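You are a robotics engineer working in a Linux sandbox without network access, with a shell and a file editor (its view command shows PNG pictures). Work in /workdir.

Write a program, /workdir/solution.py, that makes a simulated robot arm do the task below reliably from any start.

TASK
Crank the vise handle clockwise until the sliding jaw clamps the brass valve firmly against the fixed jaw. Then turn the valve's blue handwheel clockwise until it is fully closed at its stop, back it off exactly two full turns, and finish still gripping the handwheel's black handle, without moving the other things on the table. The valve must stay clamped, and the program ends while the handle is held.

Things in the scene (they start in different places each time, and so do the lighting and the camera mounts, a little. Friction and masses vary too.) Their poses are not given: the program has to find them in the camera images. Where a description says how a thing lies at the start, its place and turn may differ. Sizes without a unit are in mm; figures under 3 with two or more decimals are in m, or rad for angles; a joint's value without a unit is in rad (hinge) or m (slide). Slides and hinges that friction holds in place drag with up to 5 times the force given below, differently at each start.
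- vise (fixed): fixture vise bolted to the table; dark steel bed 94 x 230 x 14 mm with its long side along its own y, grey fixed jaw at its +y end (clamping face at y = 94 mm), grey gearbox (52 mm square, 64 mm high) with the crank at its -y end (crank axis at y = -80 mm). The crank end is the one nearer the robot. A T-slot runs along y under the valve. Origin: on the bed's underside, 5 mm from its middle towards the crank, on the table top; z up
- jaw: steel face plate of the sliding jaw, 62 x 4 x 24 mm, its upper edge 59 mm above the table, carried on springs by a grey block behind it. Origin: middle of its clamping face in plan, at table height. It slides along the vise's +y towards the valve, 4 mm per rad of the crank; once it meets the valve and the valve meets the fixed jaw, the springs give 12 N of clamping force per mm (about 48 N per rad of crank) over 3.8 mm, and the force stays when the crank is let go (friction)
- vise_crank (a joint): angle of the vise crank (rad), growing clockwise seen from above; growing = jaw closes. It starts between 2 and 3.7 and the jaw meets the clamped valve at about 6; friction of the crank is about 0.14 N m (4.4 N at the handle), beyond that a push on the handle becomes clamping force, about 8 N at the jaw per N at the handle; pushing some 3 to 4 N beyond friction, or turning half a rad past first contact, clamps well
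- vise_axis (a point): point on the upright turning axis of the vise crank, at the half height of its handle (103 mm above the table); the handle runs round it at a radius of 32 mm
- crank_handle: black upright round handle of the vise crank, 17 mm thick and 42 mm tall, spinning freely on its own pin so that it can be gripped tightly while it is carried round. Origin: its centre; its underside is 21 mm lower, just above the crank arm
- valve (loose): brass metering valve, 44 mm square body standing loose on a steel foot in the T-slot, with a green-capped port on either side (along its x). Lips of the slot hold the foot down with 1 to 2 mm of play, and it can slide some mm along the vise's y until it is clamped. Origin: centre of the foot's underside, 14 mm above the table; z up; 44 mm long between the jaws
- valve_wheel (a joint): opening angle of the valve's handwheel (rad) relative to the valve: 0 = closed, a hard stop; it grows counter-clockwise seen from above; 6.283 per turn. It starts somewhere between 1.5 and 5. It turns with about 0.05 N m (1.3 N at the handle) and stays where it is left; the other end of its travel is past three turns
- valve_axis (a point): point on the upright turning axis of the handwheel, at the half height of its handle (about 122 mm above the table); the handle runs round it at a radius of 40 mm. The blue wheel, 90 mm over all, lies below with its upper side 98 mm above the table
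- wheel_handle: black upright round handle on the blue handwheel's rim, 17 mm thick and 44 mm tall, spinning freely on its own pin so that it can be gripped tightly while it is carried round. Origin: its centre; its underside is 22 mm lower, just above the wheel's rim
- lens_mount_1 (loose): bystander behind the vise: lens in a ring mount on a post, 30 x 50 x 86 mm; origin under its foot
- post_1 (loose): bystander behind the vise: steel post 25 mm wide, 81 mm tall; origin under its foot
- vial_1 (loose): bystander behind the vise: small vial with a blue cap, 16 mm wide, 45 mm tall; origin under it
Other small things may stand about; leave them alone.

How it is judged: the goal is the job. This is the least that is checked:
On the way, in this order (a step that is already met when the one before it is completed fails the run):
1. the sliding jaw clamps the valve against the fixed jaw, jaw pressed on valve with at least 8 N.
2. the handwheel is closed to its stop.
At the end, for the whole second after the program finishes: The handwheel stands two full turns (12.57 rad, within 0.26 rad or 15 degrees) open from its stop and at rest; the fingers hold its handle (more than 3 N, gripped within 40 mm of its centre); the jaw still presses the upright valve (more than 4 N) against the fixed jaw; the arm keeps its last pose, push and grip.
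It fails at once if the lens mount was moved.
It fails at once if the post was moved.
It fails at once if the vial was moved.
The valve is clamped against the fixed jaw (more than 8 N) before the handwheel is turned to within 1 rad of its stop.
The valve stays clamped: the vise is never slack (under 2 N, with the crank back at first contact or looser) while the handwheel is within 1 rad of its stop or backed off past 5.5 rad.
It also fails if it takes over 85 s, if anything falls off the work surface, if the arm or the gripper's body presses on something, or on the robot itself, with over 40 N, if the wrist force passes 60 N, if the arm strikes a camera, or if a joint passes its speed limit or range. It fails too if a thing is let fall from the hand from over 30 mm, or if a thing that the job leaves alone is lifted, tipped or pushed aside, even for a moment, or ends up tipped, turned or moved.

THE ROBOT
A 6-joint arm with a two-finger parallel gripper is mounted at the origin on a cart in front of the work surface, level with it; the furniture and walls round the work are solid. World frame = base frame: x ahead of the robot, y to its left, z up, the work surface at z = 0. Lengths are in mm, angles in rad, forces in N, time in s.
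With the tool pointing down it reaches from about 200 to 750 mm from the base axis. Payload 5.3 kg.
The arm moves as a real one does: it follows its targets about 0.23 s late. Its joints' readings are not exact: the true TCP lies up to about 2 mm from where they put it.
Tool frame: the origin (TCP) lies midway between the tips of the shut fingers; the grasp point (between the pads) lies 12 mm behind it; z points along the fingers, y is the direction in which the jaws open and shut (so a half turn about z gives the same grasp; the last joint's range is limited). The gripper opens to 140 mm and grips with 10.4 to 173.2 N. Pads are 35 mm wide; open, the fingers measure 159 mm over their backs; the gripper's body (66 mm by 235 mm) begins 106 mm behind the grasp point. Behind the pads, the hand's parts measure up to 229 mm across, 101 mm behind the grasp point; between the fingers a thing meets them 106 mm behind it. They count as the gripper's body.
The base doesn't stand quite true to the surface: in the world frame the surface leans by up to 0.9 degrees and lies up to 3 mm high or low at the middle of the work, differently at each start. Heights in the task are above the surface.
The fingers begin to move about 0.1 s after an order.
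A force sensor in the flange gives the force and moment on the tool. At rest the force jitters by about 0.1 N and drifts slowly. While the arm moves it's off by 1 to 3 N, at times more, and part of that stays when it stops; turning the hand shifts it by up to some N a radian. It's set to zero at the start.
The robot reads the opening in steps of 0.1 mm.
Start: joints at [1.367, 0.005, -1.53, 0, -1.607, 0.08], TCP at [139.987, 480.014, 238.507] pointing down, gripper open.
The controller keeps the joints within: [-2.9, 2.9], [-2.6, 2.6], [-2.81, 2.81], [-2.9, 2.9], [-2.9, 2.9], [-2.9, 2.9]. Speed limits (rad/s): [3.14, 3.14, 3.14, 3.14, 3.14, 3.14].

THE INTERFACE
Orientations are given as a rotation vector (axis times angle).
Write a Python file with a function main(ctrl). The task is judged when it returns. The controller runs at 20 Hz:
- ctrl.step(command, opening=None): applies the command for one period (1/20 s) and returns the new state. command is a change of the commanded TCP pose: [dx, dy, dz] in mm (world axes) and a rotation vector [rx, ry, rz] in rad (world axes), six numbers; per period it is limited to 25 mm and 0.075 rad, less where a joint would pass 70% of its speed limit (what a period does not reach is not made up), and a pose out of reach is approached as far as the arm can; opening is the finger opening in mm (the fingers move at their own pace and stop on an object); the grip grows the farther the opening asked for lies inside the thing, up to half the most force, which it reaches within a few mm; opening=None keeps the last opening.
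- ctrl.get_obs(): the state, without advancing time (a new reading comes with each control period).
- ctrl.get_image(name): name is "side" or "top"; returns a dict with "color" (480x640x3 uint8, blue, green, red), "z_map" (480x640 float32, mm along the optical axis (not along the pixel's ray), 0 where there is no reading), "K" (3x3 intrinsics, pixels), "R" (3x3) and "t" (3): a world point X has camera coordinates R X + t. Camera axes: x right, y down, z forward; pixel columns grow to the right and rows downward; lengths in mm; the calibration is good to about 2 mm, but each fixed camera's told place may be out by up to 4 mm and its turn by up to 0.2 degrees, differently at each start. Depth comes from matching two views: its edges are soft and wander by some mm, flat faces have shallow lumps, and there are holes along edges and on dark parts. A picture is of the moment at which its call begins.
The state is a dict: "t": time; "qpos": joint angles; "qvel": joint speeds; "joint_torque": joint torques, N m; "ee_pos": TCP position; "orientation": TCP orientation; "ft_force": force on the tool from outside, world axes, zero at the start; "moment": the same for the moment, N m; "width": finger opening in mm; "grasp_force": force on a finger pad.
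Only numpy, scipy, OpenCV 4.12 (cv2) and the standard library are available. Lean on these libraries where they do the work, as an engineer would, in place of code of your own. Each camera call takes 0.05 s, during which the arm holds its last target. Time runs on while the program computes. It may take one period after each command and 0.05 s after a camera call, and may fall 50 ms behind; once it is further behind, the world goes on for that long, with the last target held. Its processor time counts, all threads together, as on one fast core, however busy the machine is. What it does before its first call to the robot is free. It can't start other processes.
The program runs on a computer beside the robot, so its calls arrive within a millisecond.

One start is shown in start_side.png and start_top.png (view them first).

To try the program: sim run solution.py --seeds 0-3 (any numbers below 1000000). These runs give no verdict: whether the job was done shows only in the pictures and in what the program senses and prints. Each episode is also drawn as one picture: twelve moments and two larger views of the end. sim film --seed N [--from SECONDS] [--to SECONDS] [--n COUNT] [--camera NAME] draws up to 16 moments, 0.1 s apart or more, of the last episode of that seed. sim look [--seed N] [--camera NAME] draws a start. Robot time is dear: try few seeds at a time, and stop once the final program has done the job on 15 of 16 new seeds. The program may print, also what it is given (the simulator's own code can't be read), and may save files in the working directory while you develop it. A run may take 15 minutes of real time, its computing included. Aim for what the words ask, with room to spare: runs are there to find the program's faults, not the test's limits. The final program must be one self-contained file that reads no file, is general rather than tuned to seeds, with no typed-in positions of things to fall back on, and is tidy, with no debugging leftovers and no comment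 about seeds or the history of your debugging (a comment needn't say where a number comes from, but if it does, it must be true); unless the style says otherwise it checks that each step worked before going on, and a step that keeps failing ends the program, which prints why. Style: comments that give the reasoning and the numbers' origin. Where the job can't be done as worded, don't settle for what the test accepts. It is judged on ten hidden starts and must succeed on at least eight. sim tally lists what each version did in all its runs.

View /workdir/start_side.png

View /workdir/start_top.png

```bash
cd /workdir; ls -la; sim --help; nproc; python3 -c "import matplotlib; print(1)"
```

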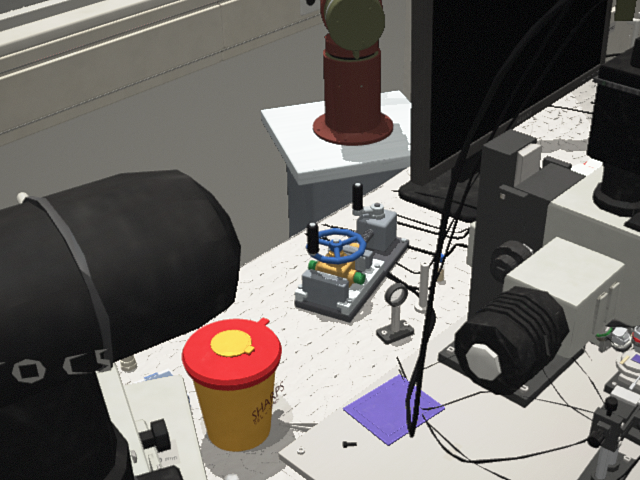

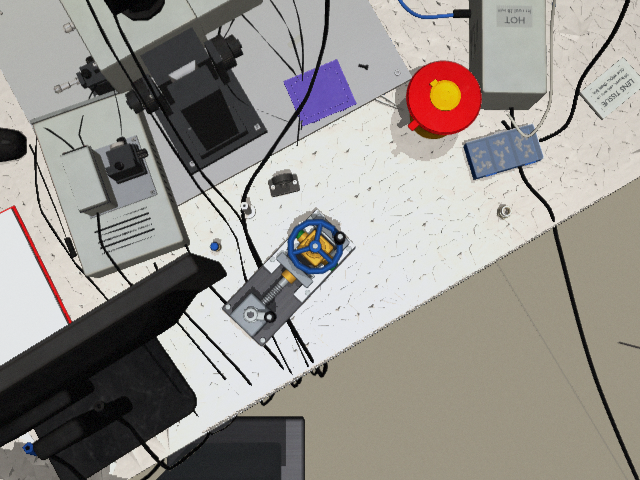

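```text
total 992
drwxr-xr-x  3 agent agent   4096 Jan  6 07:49 .
drwxr-xr-x 23 root  root    4096 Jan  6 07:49 ..
drwxr-xr-x  2 agent agent   4096 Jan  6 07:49 pics
-rw-r--r--  1 agent agent 483854 Jan  1  1970 start_side.png
-rw-r--r--  1 agent agent 514642 Jan  1  1970 start_top.png
usage: sim [-h] {run,look,film,tally} ...

positional arguments:
  {run,look,film,tally}

options:
  -h, --help            show this help message and exit
4
Traceback (most recent call last):
  File "<string>", line 1, in <module>
    import matplotlib; print(1)
    ^^^^^^^^^^^^^^^^^
ModuleNotFoundError: No module named 'matplotlib'
```

```bash
cd /workdir; sim run --help; sim look --help; sim film --help; cat > cap.py <<'E'
import numpy as np, pickle, time
def main(ctrl):
    o=ctrl.get_obs(); print(o)
    d={n:[ctrl.get_image(n) for _ in range(3)] for n in ('top','side')}
    d['obs']=o
    import os
    i=0
    while os.path.exists(f'/workdir/cap{i}.pkl'): i+=1
    pickle.dump(d,open(f'/workdir/cap_{int(abs(d["top"][0]["t"][0])*1000)}.pkl','wb'))
    for n in ('top','side'):
        im=d[n][0]; print(n,im['K'],im['R'],-im['R'].T@im['t'])
E
sim run cap.py --seeds 0-5; ls . pics
```

```text
usage: sim run [-h] [--seeds SEEDS] [--film] program

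positional arguments:
  program

options:
  -h, --help     show this help message and exit
  --seeds SEEDS
  --film
usage: sim look [-h] [--seed SEED] [--camera CAMERA]

options:
  -h, --help       show this help message and exit
  --seed SEED
  --camera CAMERA
usage: sim film [-h] [--seed SEED] [--from START] [--to STOP] [--n N]
                [--camera CAMERA]

options:
  -h, --help       show this help message and exit
  --seed SEED
  --from START
  --to STOP
  --n N
  --camera CAMERA
seed 0: ran (1.6 s)
  peaks (forces smoothed over 0.04 s; joint_speed as a share of its limit): {'wrist_N': 0.07, 'joint_speed': 0.0}
  printed:
    {'t': 0.0, 'qpos': array([ 1.36717990e+00,  5.59206855e-03, -1.53020387e+00,  1.75707790e-04,
           -1.60669547e+00,  8.01464716e-02]), 'qvel': array([ 1.18983637e-03, -5.96478964e-04, -2.15047245e-03, -8.95381828e-04,
           -1.04043709e-03,  6.33254064e-05]), 'joint_torque': array([-2.25227247e-02, -2.88418532e+01,  3.43173139e+01, -1.67845775e+00,
           -5.71961652e-02,  5.31793577e-03]), 'ee_pos': array([139.87189771, 479.78122814, 238.05268208]), 'orientation': array([ 2.51286785e+00,  1.88472438e+00, -1.24040116e-03]), 'ft_force': array([0., 0., 0.]), 'moment': array([-7.9998681e-05, -1.1256070e-03,  6.8089138e-04]), 'grasp_force': 0.0, 'width': 140.298}
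    top [[829.46762948   0.         335.4421986 ]
     [  0.         829.46762948 238.66866688]
     [  0.           0.           1.        ]] [[ 0.00409672 -0.99997062 -0.00647958]
     [-0.9964775  -0.00353949 -0.08378583]
     [ 0.08376043  0.0068     -0.99646272]] [ 466.60567891 -222.80958669 1409.47281051]
    side [[917.00658741   0.         318.6850242 ]
     [  0.         917.00658741 243.70293226]
     [  0.           0.           1.        ]] [[ 0.2715545   0.96240154 -0.00643678]
     [ 0.51040416 -0.14968104 -0.84680764]
     [-0.81593244  0.22666906 -0.53186031]] [1622.74713427 -539.78326735  800.24946721]
seed 1: ran (1.6 s)
  peaks (forces smoothed over 0.04 s; joint_speed as a share of its limit): {'wrist_N': 0.04, 'joint_speed': 0.0}
  printed:
    {'t': 0.0, 'qpos': array([ 1.36721135e+00,  5.61135478e-03, -1.53023786e+00,  1.57753922e-04,
           -1.60669463e+00,  8.02124731e-02]), 'qvel': array([-0.00019097,  0.00026222, -0.00128755, -0.00012019,  0.00175657,
            0.00212573]), 'joint_torque': array([-3.57005793e-01, -3.24194724e+01,  3.43754012e+01, -1.74251211e+00,
            3.04009833e-02,  1.24589288e-02]), 'ee_pos': array([139.86152592, 479.77042267, 238.02719859]), 'orientation': array([ 2.51286242e+00,  1.88465123e+00, -1.28340661e-03]), 'ft_force': array([0., 0., 0.]), 'moment': array([0.01304643, 0.00869712, 0.00491604]), 'grasp_force': 0.0, 'width': 140.298}
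    top [[829.46762948   0.         335.4421986 ]
     [  0.         829.46762948 238.66866688]
     [  0.           0.           1.        ]] [[-0.01926928 -0.99978364  0.00783365]
     [-0.99871471  0.01888012 -0.04703696]
     [ 0.04687888 -0.00872995 -0.99886243]] [ 485.93117357 -221.33435364 1404.75428083]
    side [[917.00658741   0.         318.6850242 ]
     [  0.         917.00658741 243.70293226]
     [  0.           0.           1.        ]] [[ 0.25624444  0.96651893 -0.01341458]
     [ 0.51989362 -0.14950781 -0.8410458 ]
     [-0.81489227  0.20853915 -0.54079757]] [1650.21699853 -527.21734226  810.0938809 ]
seed 2: ran (1.6 s)
  peaks (forces smoothed over 0.04 s; joint_speed as a share of its limit): {'wrist_N': 0.09, 'joint_speed': 0.0}
  printed:
    {'t': 0.0, 'qpos': array([ 1.36723727e+00,  5.61659752e-03, -1.53022270e+00,  1.71930882e-04,
           -1.60671394e+00,  8.02324128e-02]), 'qvel': array([-0.00088129, -0.00088011,  0.00170642,  0.00077881,  0.00063212,
           -0.00174172]), 'joint_torque': array([ 5.80660937e-02, -2.89732878e+01,  3.43034950e+01, -1.66282074e+00,
           -7.33158934e-02, -9.68125764e-03]), 'ee_pos': array([139.84271749, 479.77322813, 238.03133739]), 'orientation': array([ 2.51285981e+00,  1.88466199e+00, -1.30918223e-03]), 'ft_force': array([0., 0., 0.]), 'moment': array([-0.00020028,  0.00189536,  0.00142928]), 'grasp_force': 0.0, 'width': 140.298}
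    top [[829.46762948   0.         335.4421986 ]
     [  0.         829.46762948 238.66866688]
     [  0.           0.           1.        ]] [[-0.02903993 -0.9994634  -0.01515218]
     [-0.99614211  0.03019259 -0.0823972 ]
     [ 0.08281047  0.01270092 -0.99648438]] [ 449.23373814 -243.93796464 1429.43162241]
    side [[917.00658741   0.         318.6850242 ]
     [  0.         917.00658741 243.70293226]
     [  0.           0.           1.        ]] [[ 0.29054291  0.95685849 -0.0025778 ]
     [ 0.51474703 -0.15856893 -0.84255053]
     [-0.80661038  0.24347017 -0.53861115]] [1642.43420487 -542.68355806  817.13134796]
seed 3: ran (1.6 s)
  peaks (forces smoothed over 0.04 s; joint_speed as a share of its limit): {'wrist_N': 0.07, 'joint_speed': 0.0}
  printed:
    {'t': 0.0, 'qpos': array([ 1.36720608e+00,  5.61072077e-03, -1.53025292e+00,  1.60142736e-04,
           -1.60665525e+00,  8.01991510e-02]), 'qvel': array([-0.00089591,  0.00121898,  0.00041178,  0.00144548, -0.00022882,
           -0.00113881]), 'joint_torque': array([ 4.90631623e-01, -3.29059167e+01,  2.83238865e+01, -2.07628857e+00,
           -4.73331929e-02, -1.82069707e-03]), 'ee_pos': array([139.86521778, 479.78037596, 238.01990106]), 'orientation': array([ 2.51286943e+00,  1.88467244e+00, -1.25653778e-03]), 'ft_force': array([0., 0., 0.]), 'moment': array([-0.01027073,  0.00160868,  0.00782963]), 'grasp_force': 0.0, 'width': 140.298}
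    top [[829.46762948   0.         335.4421986 ]
     [  0.         829.46762948 238.66866688]
     [  0.           0.           1.        ]] [[-0.01247864 -0.99988183 -0.00897877]
     [-0.99655991  0.01317193 -0.08182203]
     [ 0.08193063  0.00792685 -0.99660651]] [ 447.28980874 -235.75542372 1421.74085621]
    side [[917.00658741   0.         318.6850242 ]
     [  0.         917.00658741 243.70293226]
     [  0.           0.           1.        ]] [[ 0.27816192  0.96013169  0.02780443]
     [ 0.54834226 -0.13496188 -0.82529149]
     [-0.78863598  0.24481101 -0.56402204]] [1609.98851312 -541.06501674  826.39027314]
seed 4: ran (1.6 s)
  peaks (forces smoothed over 0.04 s; joint_speed as a share of its limit): {'wrist_N': 0.05, 'joint_speed': 0.0}
  printed:
    {'t': 0.0, 'qpos': array([ 1.36721493e+00,  5.61206727e-03, -1.53023414e+00,  1.94886525e-04,
           -1.60668986e+00,  8.01975505e-02]), 'qvel': array([-7.68581600e-05,  5.11851640e-04, -8.26089762e-04, -9.69519633e-04,
           -1.32763835e-03,  6.37957056e-04]), 'joint_torque': array([-2.51986217e-01, -2.83903440e+01,  2.83852631e+01, -1.71349447e+00,
            1.49912787e-02, -7.39254196e-03]), 'ee_pos': array([139.84495633, 479.7777047 , 238.0266568 ]), 'orientation': array([ 2.51287011e+00,  1.88469590e+00, -1.31286192e-03]), 'ft_force': array([0., 0., 0.]), 'moment': array([ 0.00182195, -0.00340765,  0.01594612]), 'grasp_force': 0.0, 'width': 140.298}
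    top [[829.46762948   0.         335.4421986 ]
     [  0.         829.46762948 238.66866688]
     [  0.           0.           1.        ]] [[-0.03150467 -0.99946228  0.00908921]
     [-0.99651349  0.03070624 -0.07757574]
     [ 0.07725493 -0.01150152 -0.99694503]] [ 482.63001293 -220.27859741 1405.01040296]
    side [[917.00658741   0.         318.6850242 ]
     [  0.         917.00658741 243.70293226]
     [  0.           0.           1.        ]] [[ 0.2401378   0.9705766   0.01774524]
     [ 0.52825227 -0.11531875 -0.84122002]
     [-0.81442211  0.21138269 -0.54040168]] [1636.42233572 -523.75474339  818.26845883]
seed 5: ran (1.6 s)
  peaks (forces smoothed over 0.04 s; joint_speed as a share of its limit): {'wrist_N': 0.11, 'joint_speed': 0.0}
  printed:
    {'t': 0.0, 'qpos': array([ 1.36721644e+00,  5.59097483e-03, -1.53024186e+00,  1.33284569e-04,
           -1.60667598e+00,  8.01663355e-02]), 'qvel': array([ 7.13728734e-04,  2.21884452e-03, -6.12496950e-04, -2.05904378e-03,
            3.57223474e-04, -3.93739733e-06]), 'joint_torque': array([-3.35001779e-02, -2.90798080e+01,  2.82835645e+01, -1.67363568e+00,
           -1.01157639e-01,  6.20678451e-03]), 'ee_pos': array([139.87068793, 479.775472  , 238.03670207]), 'orientation': array([ 2.51281890e+00,  1.88471746e+00, -1.21676339e-03]), 'ft_force': array([0., 0., 0.]), 'moment': array([-0.01534639, -0.0053975 , -0.00130926]), 'grasp_force': 0.0, 'width': 140.298}
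    top [[829.46762948   0.         335.4421986 ]
     [  0.         829.46762948 238.66866688]
     [  0.           0.           1.        ]] [[-0.01849923 -0.9997714  -0.01072079]
     [-0.99565124  0.01940006 -0.09111671]
     [ 0.09130386  0.00898857 -0.99578251]] [ 444.46098944 -241.87879065 1429.79206859]
    side [[917.00658741   0.         318.6850242 ]
     [  0.         917.00658741 243.70293226]
     [  0.           0.           1.        ]] [[ 0.29312603  0.95606511 -0.00407822]
     [ 0.503536   -0.15800551 -0.84940317]
     [-0.81272912  0.24692865 -0.52772873]] [1652.34480322 -548.27006543  802.92034294]
6 run
.:
cap.py
cap_209102.pkl
cap_215581.pkl
cap_217380.pkl
cap_217725.pkl
cap_218272.pkl
cap_222927.pkl
pics
start_side.png
start_top.png

pics:
```

```bash
cd /workdir; cat > view.py <<'E'
import numpy as np,pickle,glob,cv2
def cloud(im):
    z=im['z_map'];K=im['K'];v,u=np.mgrid[:480,:640]
    P=np.stack([(u-K[0,2])/K[0,0]*z,(v-K[1,2])/K[1,1]*z,z],-1)
    return (P-im['t'])@im['R']
if __name__=='__main__':
  rows=[];rows2=[]
  for f in sorted(glob.glob('cap_*.pkl')):
    d=pickle.load(open(f,'rb'))
    for n,rr,(x,y) in (('top',rows,(190,170)),('side',rows2,(260,150))):
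        im=d[n][0];W=cloud(im)
        c=im['color'][y:y+200,x:x+200]
        h=cv2.applyColorMap(np.clip((W[...,2]+10)/170*255,0,255).astype('u1'),cv2.COLORMAP_TURBO);h[im['z_map']==0]=0
        rr.append(cv2.resize(np.vstack([c,h[y:y+200,x:x+200]]),None,fx=3,fy=3,interpolation=cv2.INTER_NEAREST))
    print(f,(d['top'][0]['z_map']-d['top'][1]['z_map'])[200:203,400:405],np.abs(d['top'][0]['color'].astype(int)-d['top'][1]['color']).mean())
  cv2.imwrite('a.png',np.hstack(rows[:3]));cv2.imwrite('b.png',np.hstack(rows[3:]));cv2.imwrite('c.png',np.hstack(rows2[:3]))
  im=d['top'][0];W=cloud(im);h=cv2.applyColorMap(np.clip((W[...,2]+10)/600*255,0,255).astype('u1'),cv2.COLORMAP_TURBO);h[im['z_map']==0]=0
  cv2.imwrite('d.png',np.hstack([im['color'],h]))
E
python3 view.py
```

View /workdir/a.png

View /workdir/b.png

View /workdir/c.png

View /workdir/d.png

```text
cap_209102.pkl [[-7.749634    2.37146     0.33422852  6.74646     6.5720215 ]
 [ 4.161255    0.0135498   1.0512695   5.2755127  -1.4857178 ]
 [ 1.0476074   1.2935791   3.1672363   4.92041     4.3756104 ]] 1.836506076388889
cap_215581.pkl [[ 14.991455     6.088623     6.9207764   -0.64208984 -11.000488  ]
 [ -5.3778076   -0.9727783   -4.6523438   -3.109497   -11.471191  ]
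 [ -2.0928955    5.477295    -0.89245605  -7.176758   -10.421997  ]] 1.8702484809027777
cap_217380.pkl [[ 9.796631   12.29187    14.696533   15.722778    7.2281494 ]
 [ 8.658203    9.108276    6.5076904  10.123901    4.204834  ]
 [ 7.9627686   0.65600586  7.373535    4.518799    2.8306885 ]] 1.8986436631944446
cap_217725.pkl [[  5.5633545   -0.9752197   -0.99816895   3.4536133  -10.78125   ]
 [ -5.703247    -1.0195312   -0.5194092    5.636841    -2.0426025 ]
 [ -3.334961     7.794922     1.8536377   -6.840088    -1.9366455 ]] 1.784084201388889
cap_218272.pkl [[ 1.6793213   7.515991   -0.06958008  4.640503   -4.357666  ]
 [ 8.9609375  -0.5349121  -2.0966797  -1.0308838  -4.0894775 ]
 [ 3.8590088   0.7244873  -0.9317627  -4.5720215   1.9572754 ]] 1.8716634114583333
cap_222927.pkl [[ 3.2329102e+00  2.6574707e+00  7.2286377e+00  3.9315186e+00
   6.9414062e+00]
 [ 1.3468788e+03  7.2814941e+00  2.4916992e+00 -2.8342285e+00
   4.9505615e+00]
 [ 3.0650635e+00 -7.6273193e+00  5.0664062e+00 -2.3151855e+00
   6.1059570e-01]] 1.9358485243055557
```

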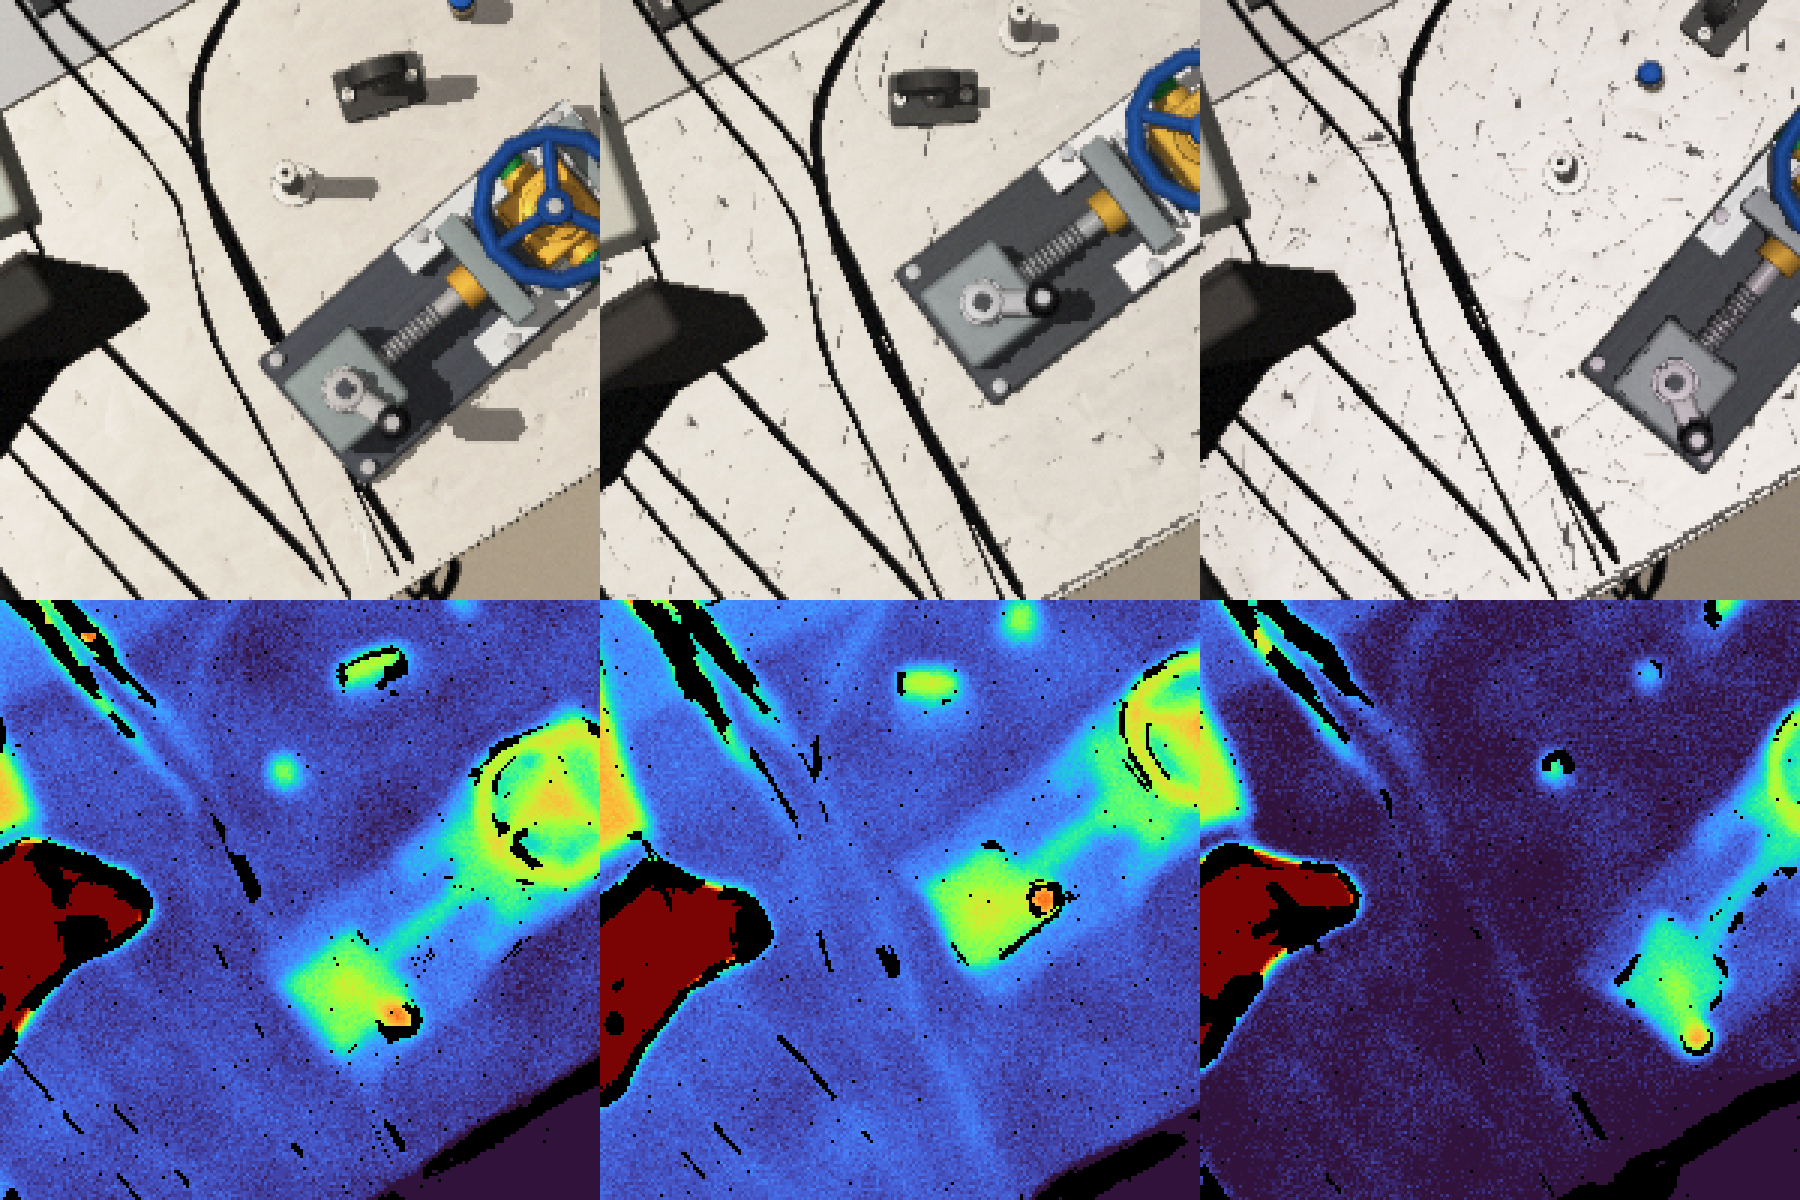

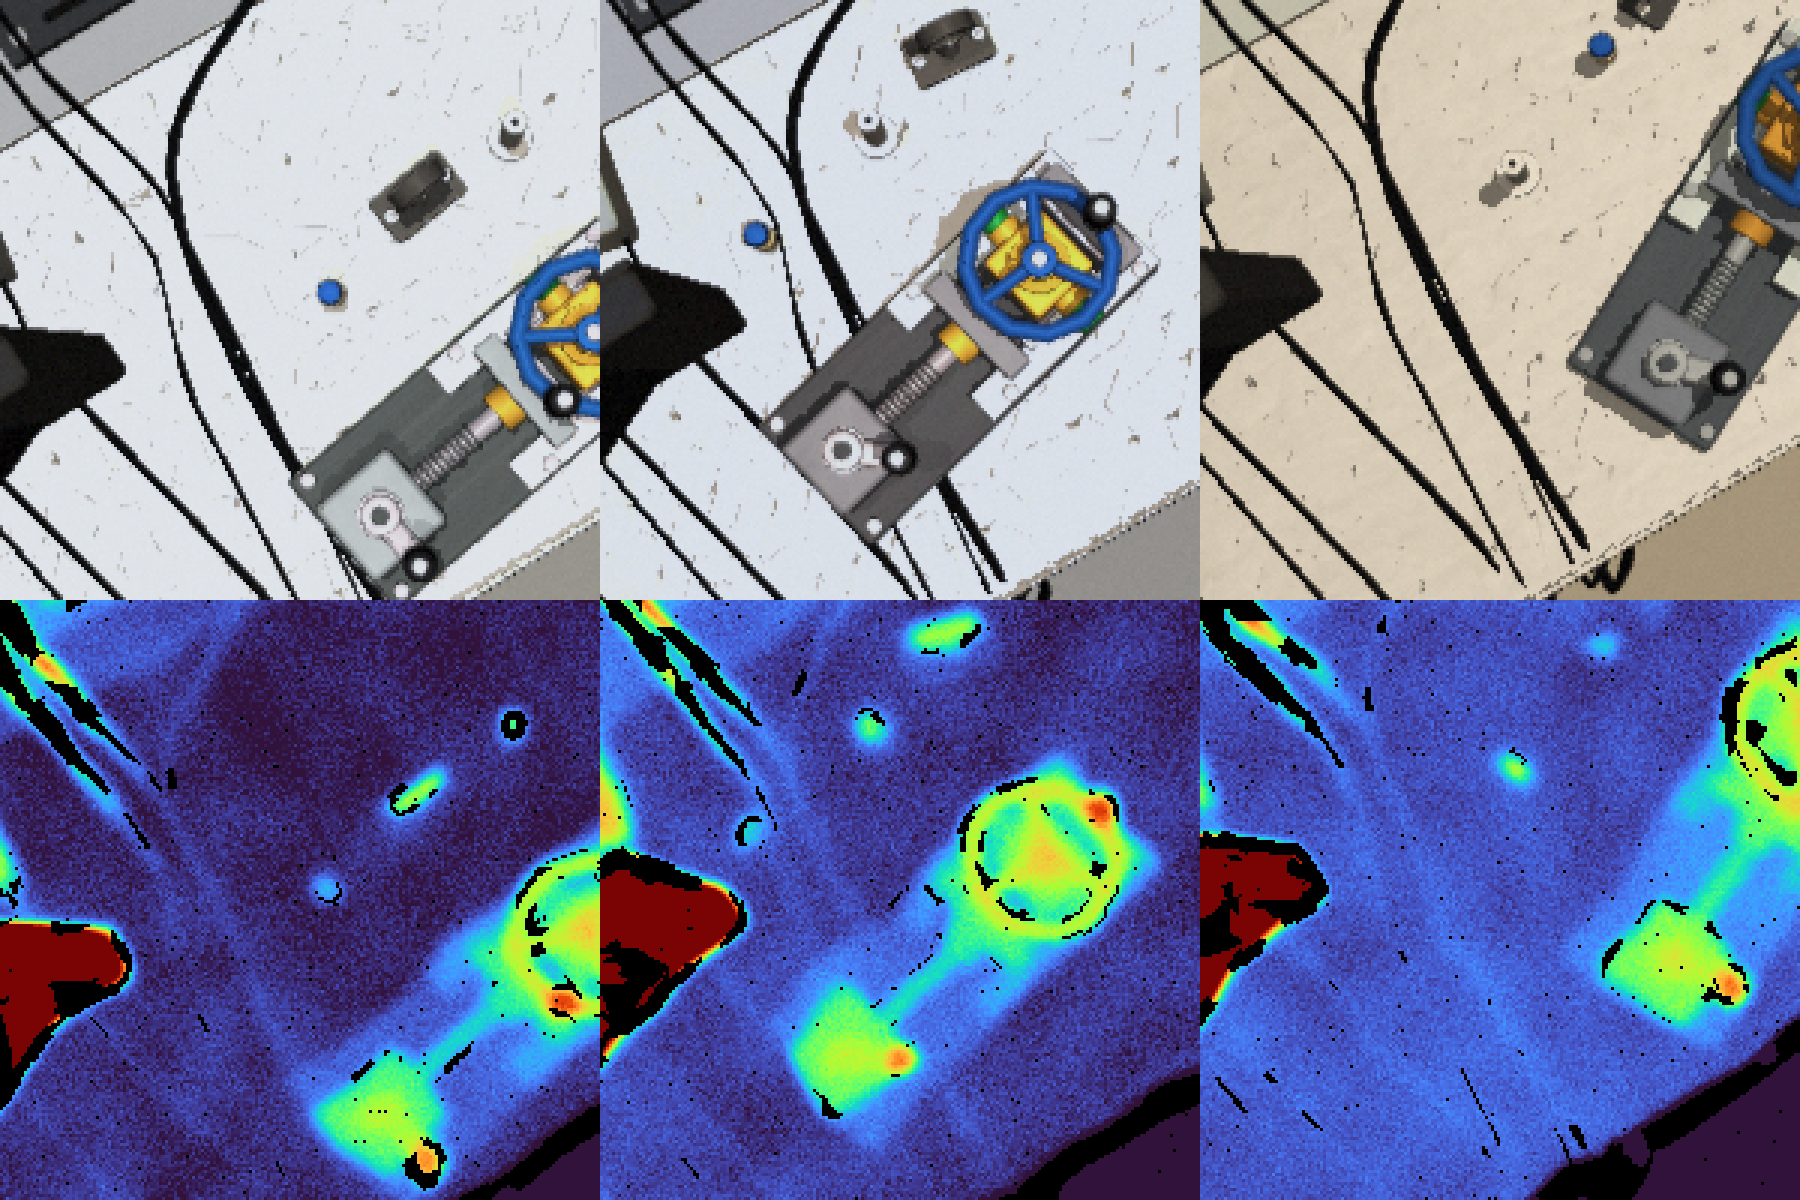

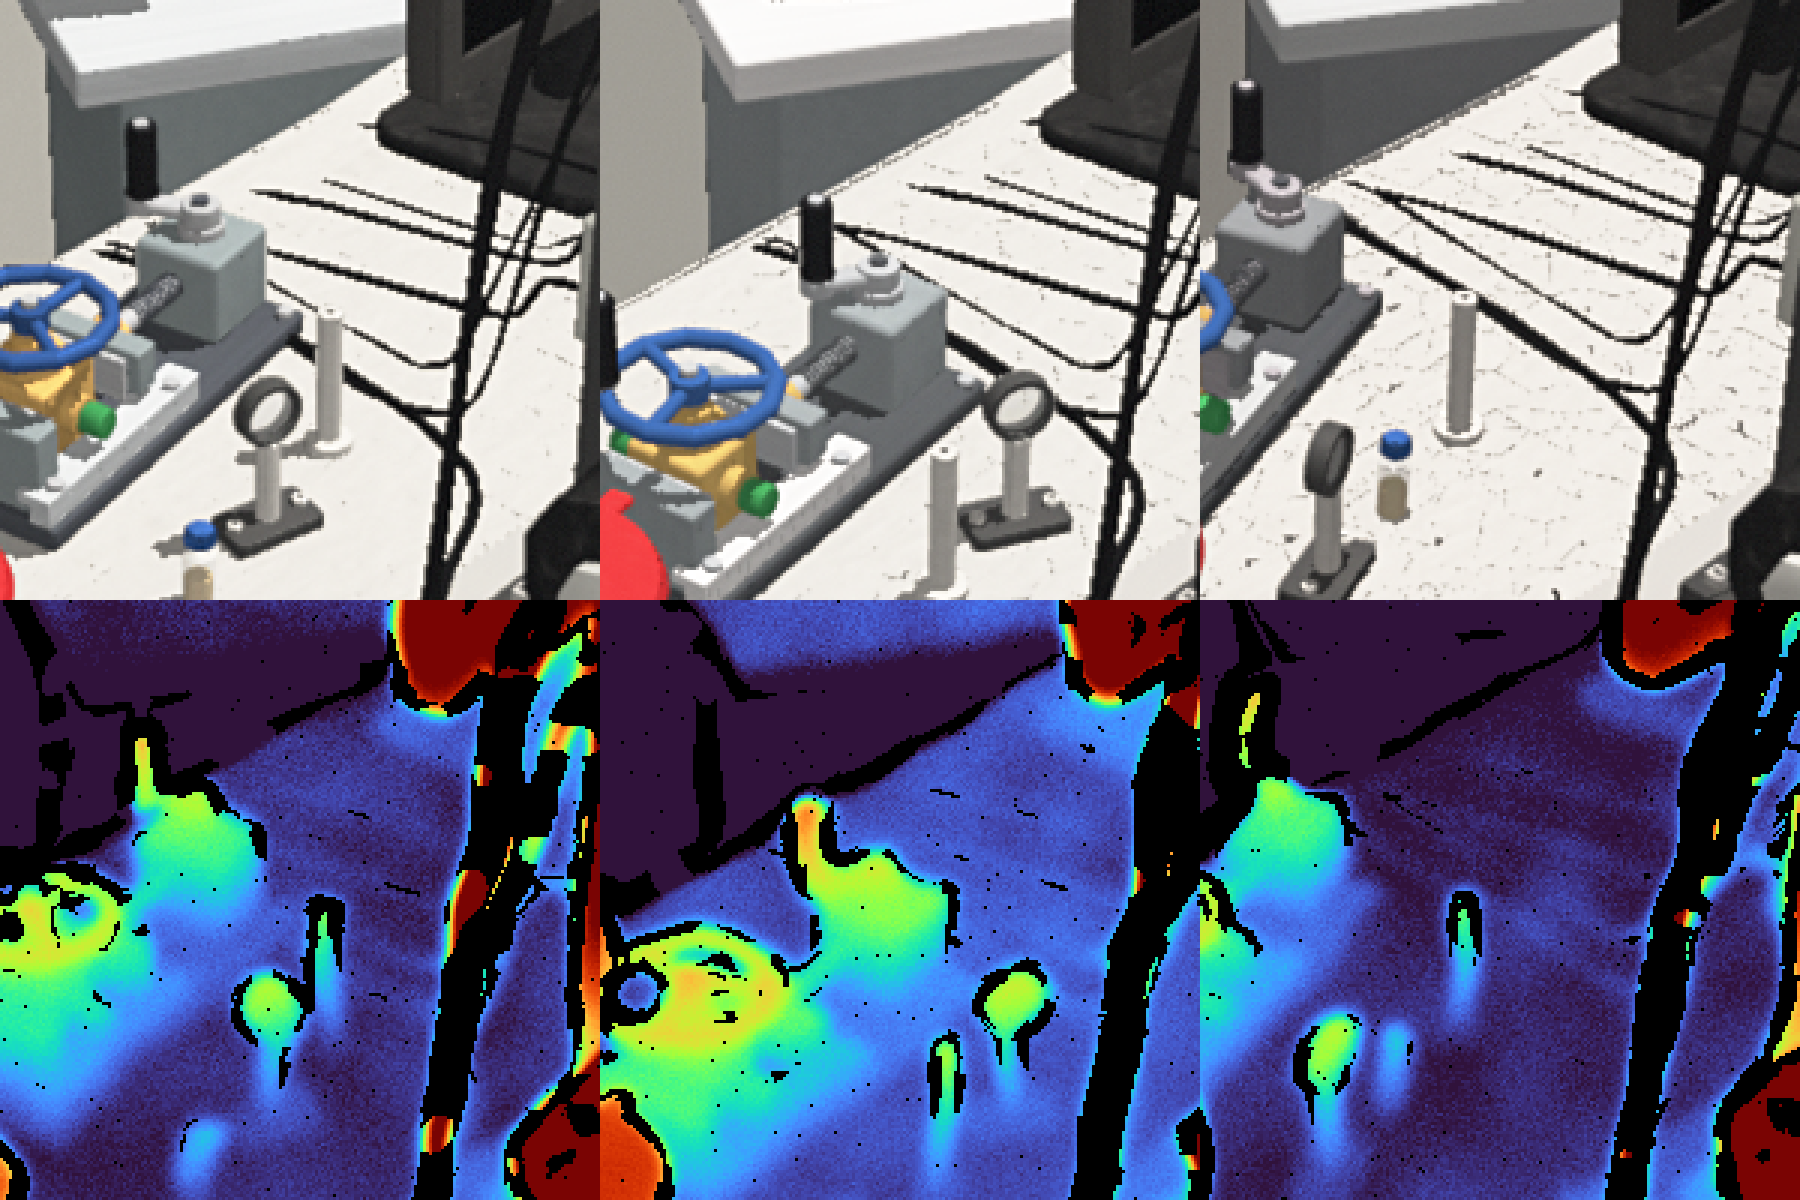

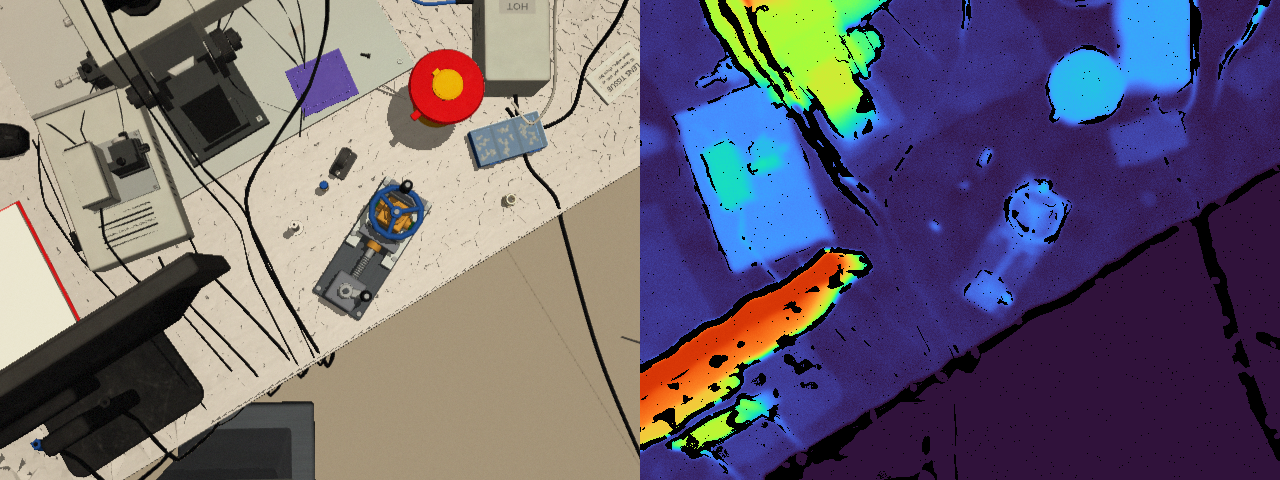

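```bash
cd /workdir; cat > map.py <<'E'
from view import *
out=[]
for f in sorted(glob.glob('cap_*.pkl'))[4:5]:
  d=pickle.load(open(f,'rb'))
  for n in ('top','side'):
    im=d[n][0];W=cloud(im)[im['z_map']>0];C=im['color'][im['z_map']>0]
    H=np.full((300,400),-999.);Cc=np.zeros((300,400,3),'u1')
    r=((900-W[:,0])/4).astype(int);c=((800-W[:,1])/4).astype(int);ok=(r>=0)&(r<300)&(c>=0)&(c<400)
    o=np.argsort(W[ok,2]);H[r[ok][o],c[ok][o]]=W[ok,2][o];Cc[r[ok][o],c[ok][o]]=C[ok][o]
    h=cv2.applyColorMap(np.clip((H+10)/700*255,0,255).astype('u1'),cv2.COLORMAP_TURBO);h[H==-999]=0
    row=[]
    for I in (h,Cc):
        I=cv2.resize(I,None,fx=2,fy=2,interpolation=0)
        for x in range(-200,900,100):
            cv2.line(I,(0,(900-x)//2),(800,(900-x)//2),(120,120,120),1);cv2.putText(I,str(x),(0,(900-x)//2),0,.4,(255,255,255))
        for y in range(-700,800,100):
            cv2.line(I,((800-y)//2,0),((800-y)//2,600),(120,120,120),1);cv2.putText(I,str(y),((800-y)//2,590),0,.4,(255,255,255))
        cv2.circle(I,((800-480)//2,(900-140)//2),6,(0,0,255),-1)
        row.append(I)
    out.append(np.hstack(row))
cv2.imwrite('a.png',np.vstack(out))
E
python3 map.py; sim look --seed 0; sim look --seed 0 --camera x;  sim film --seed 0 --n 2; ls pics
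```

View /workdir/a.png

```text
picture: /workdir/pics/look_1.png
picture: /workdir/pics/part_0_0.png
look_1.png
part_0_0.png
refused: cameras: side, top
```

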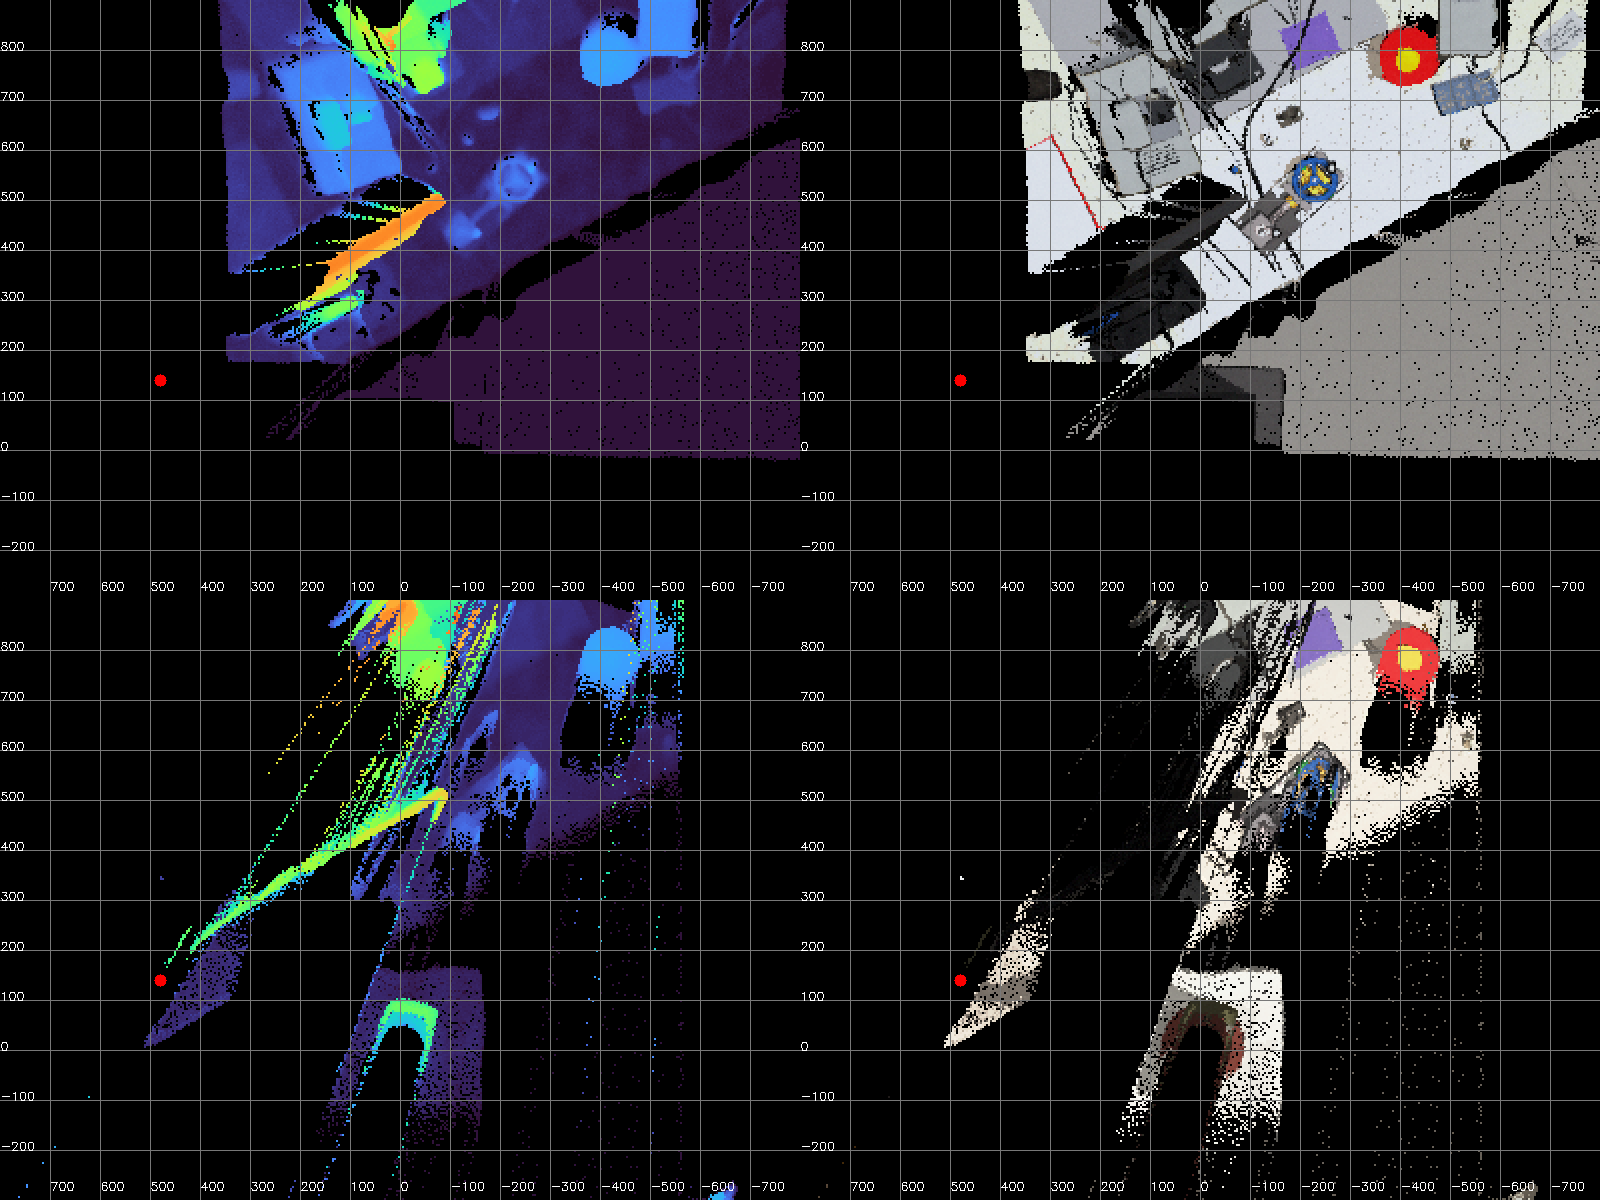

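View /workdir/pics/look_1.png

View /workdir/pics/part_0_0.png

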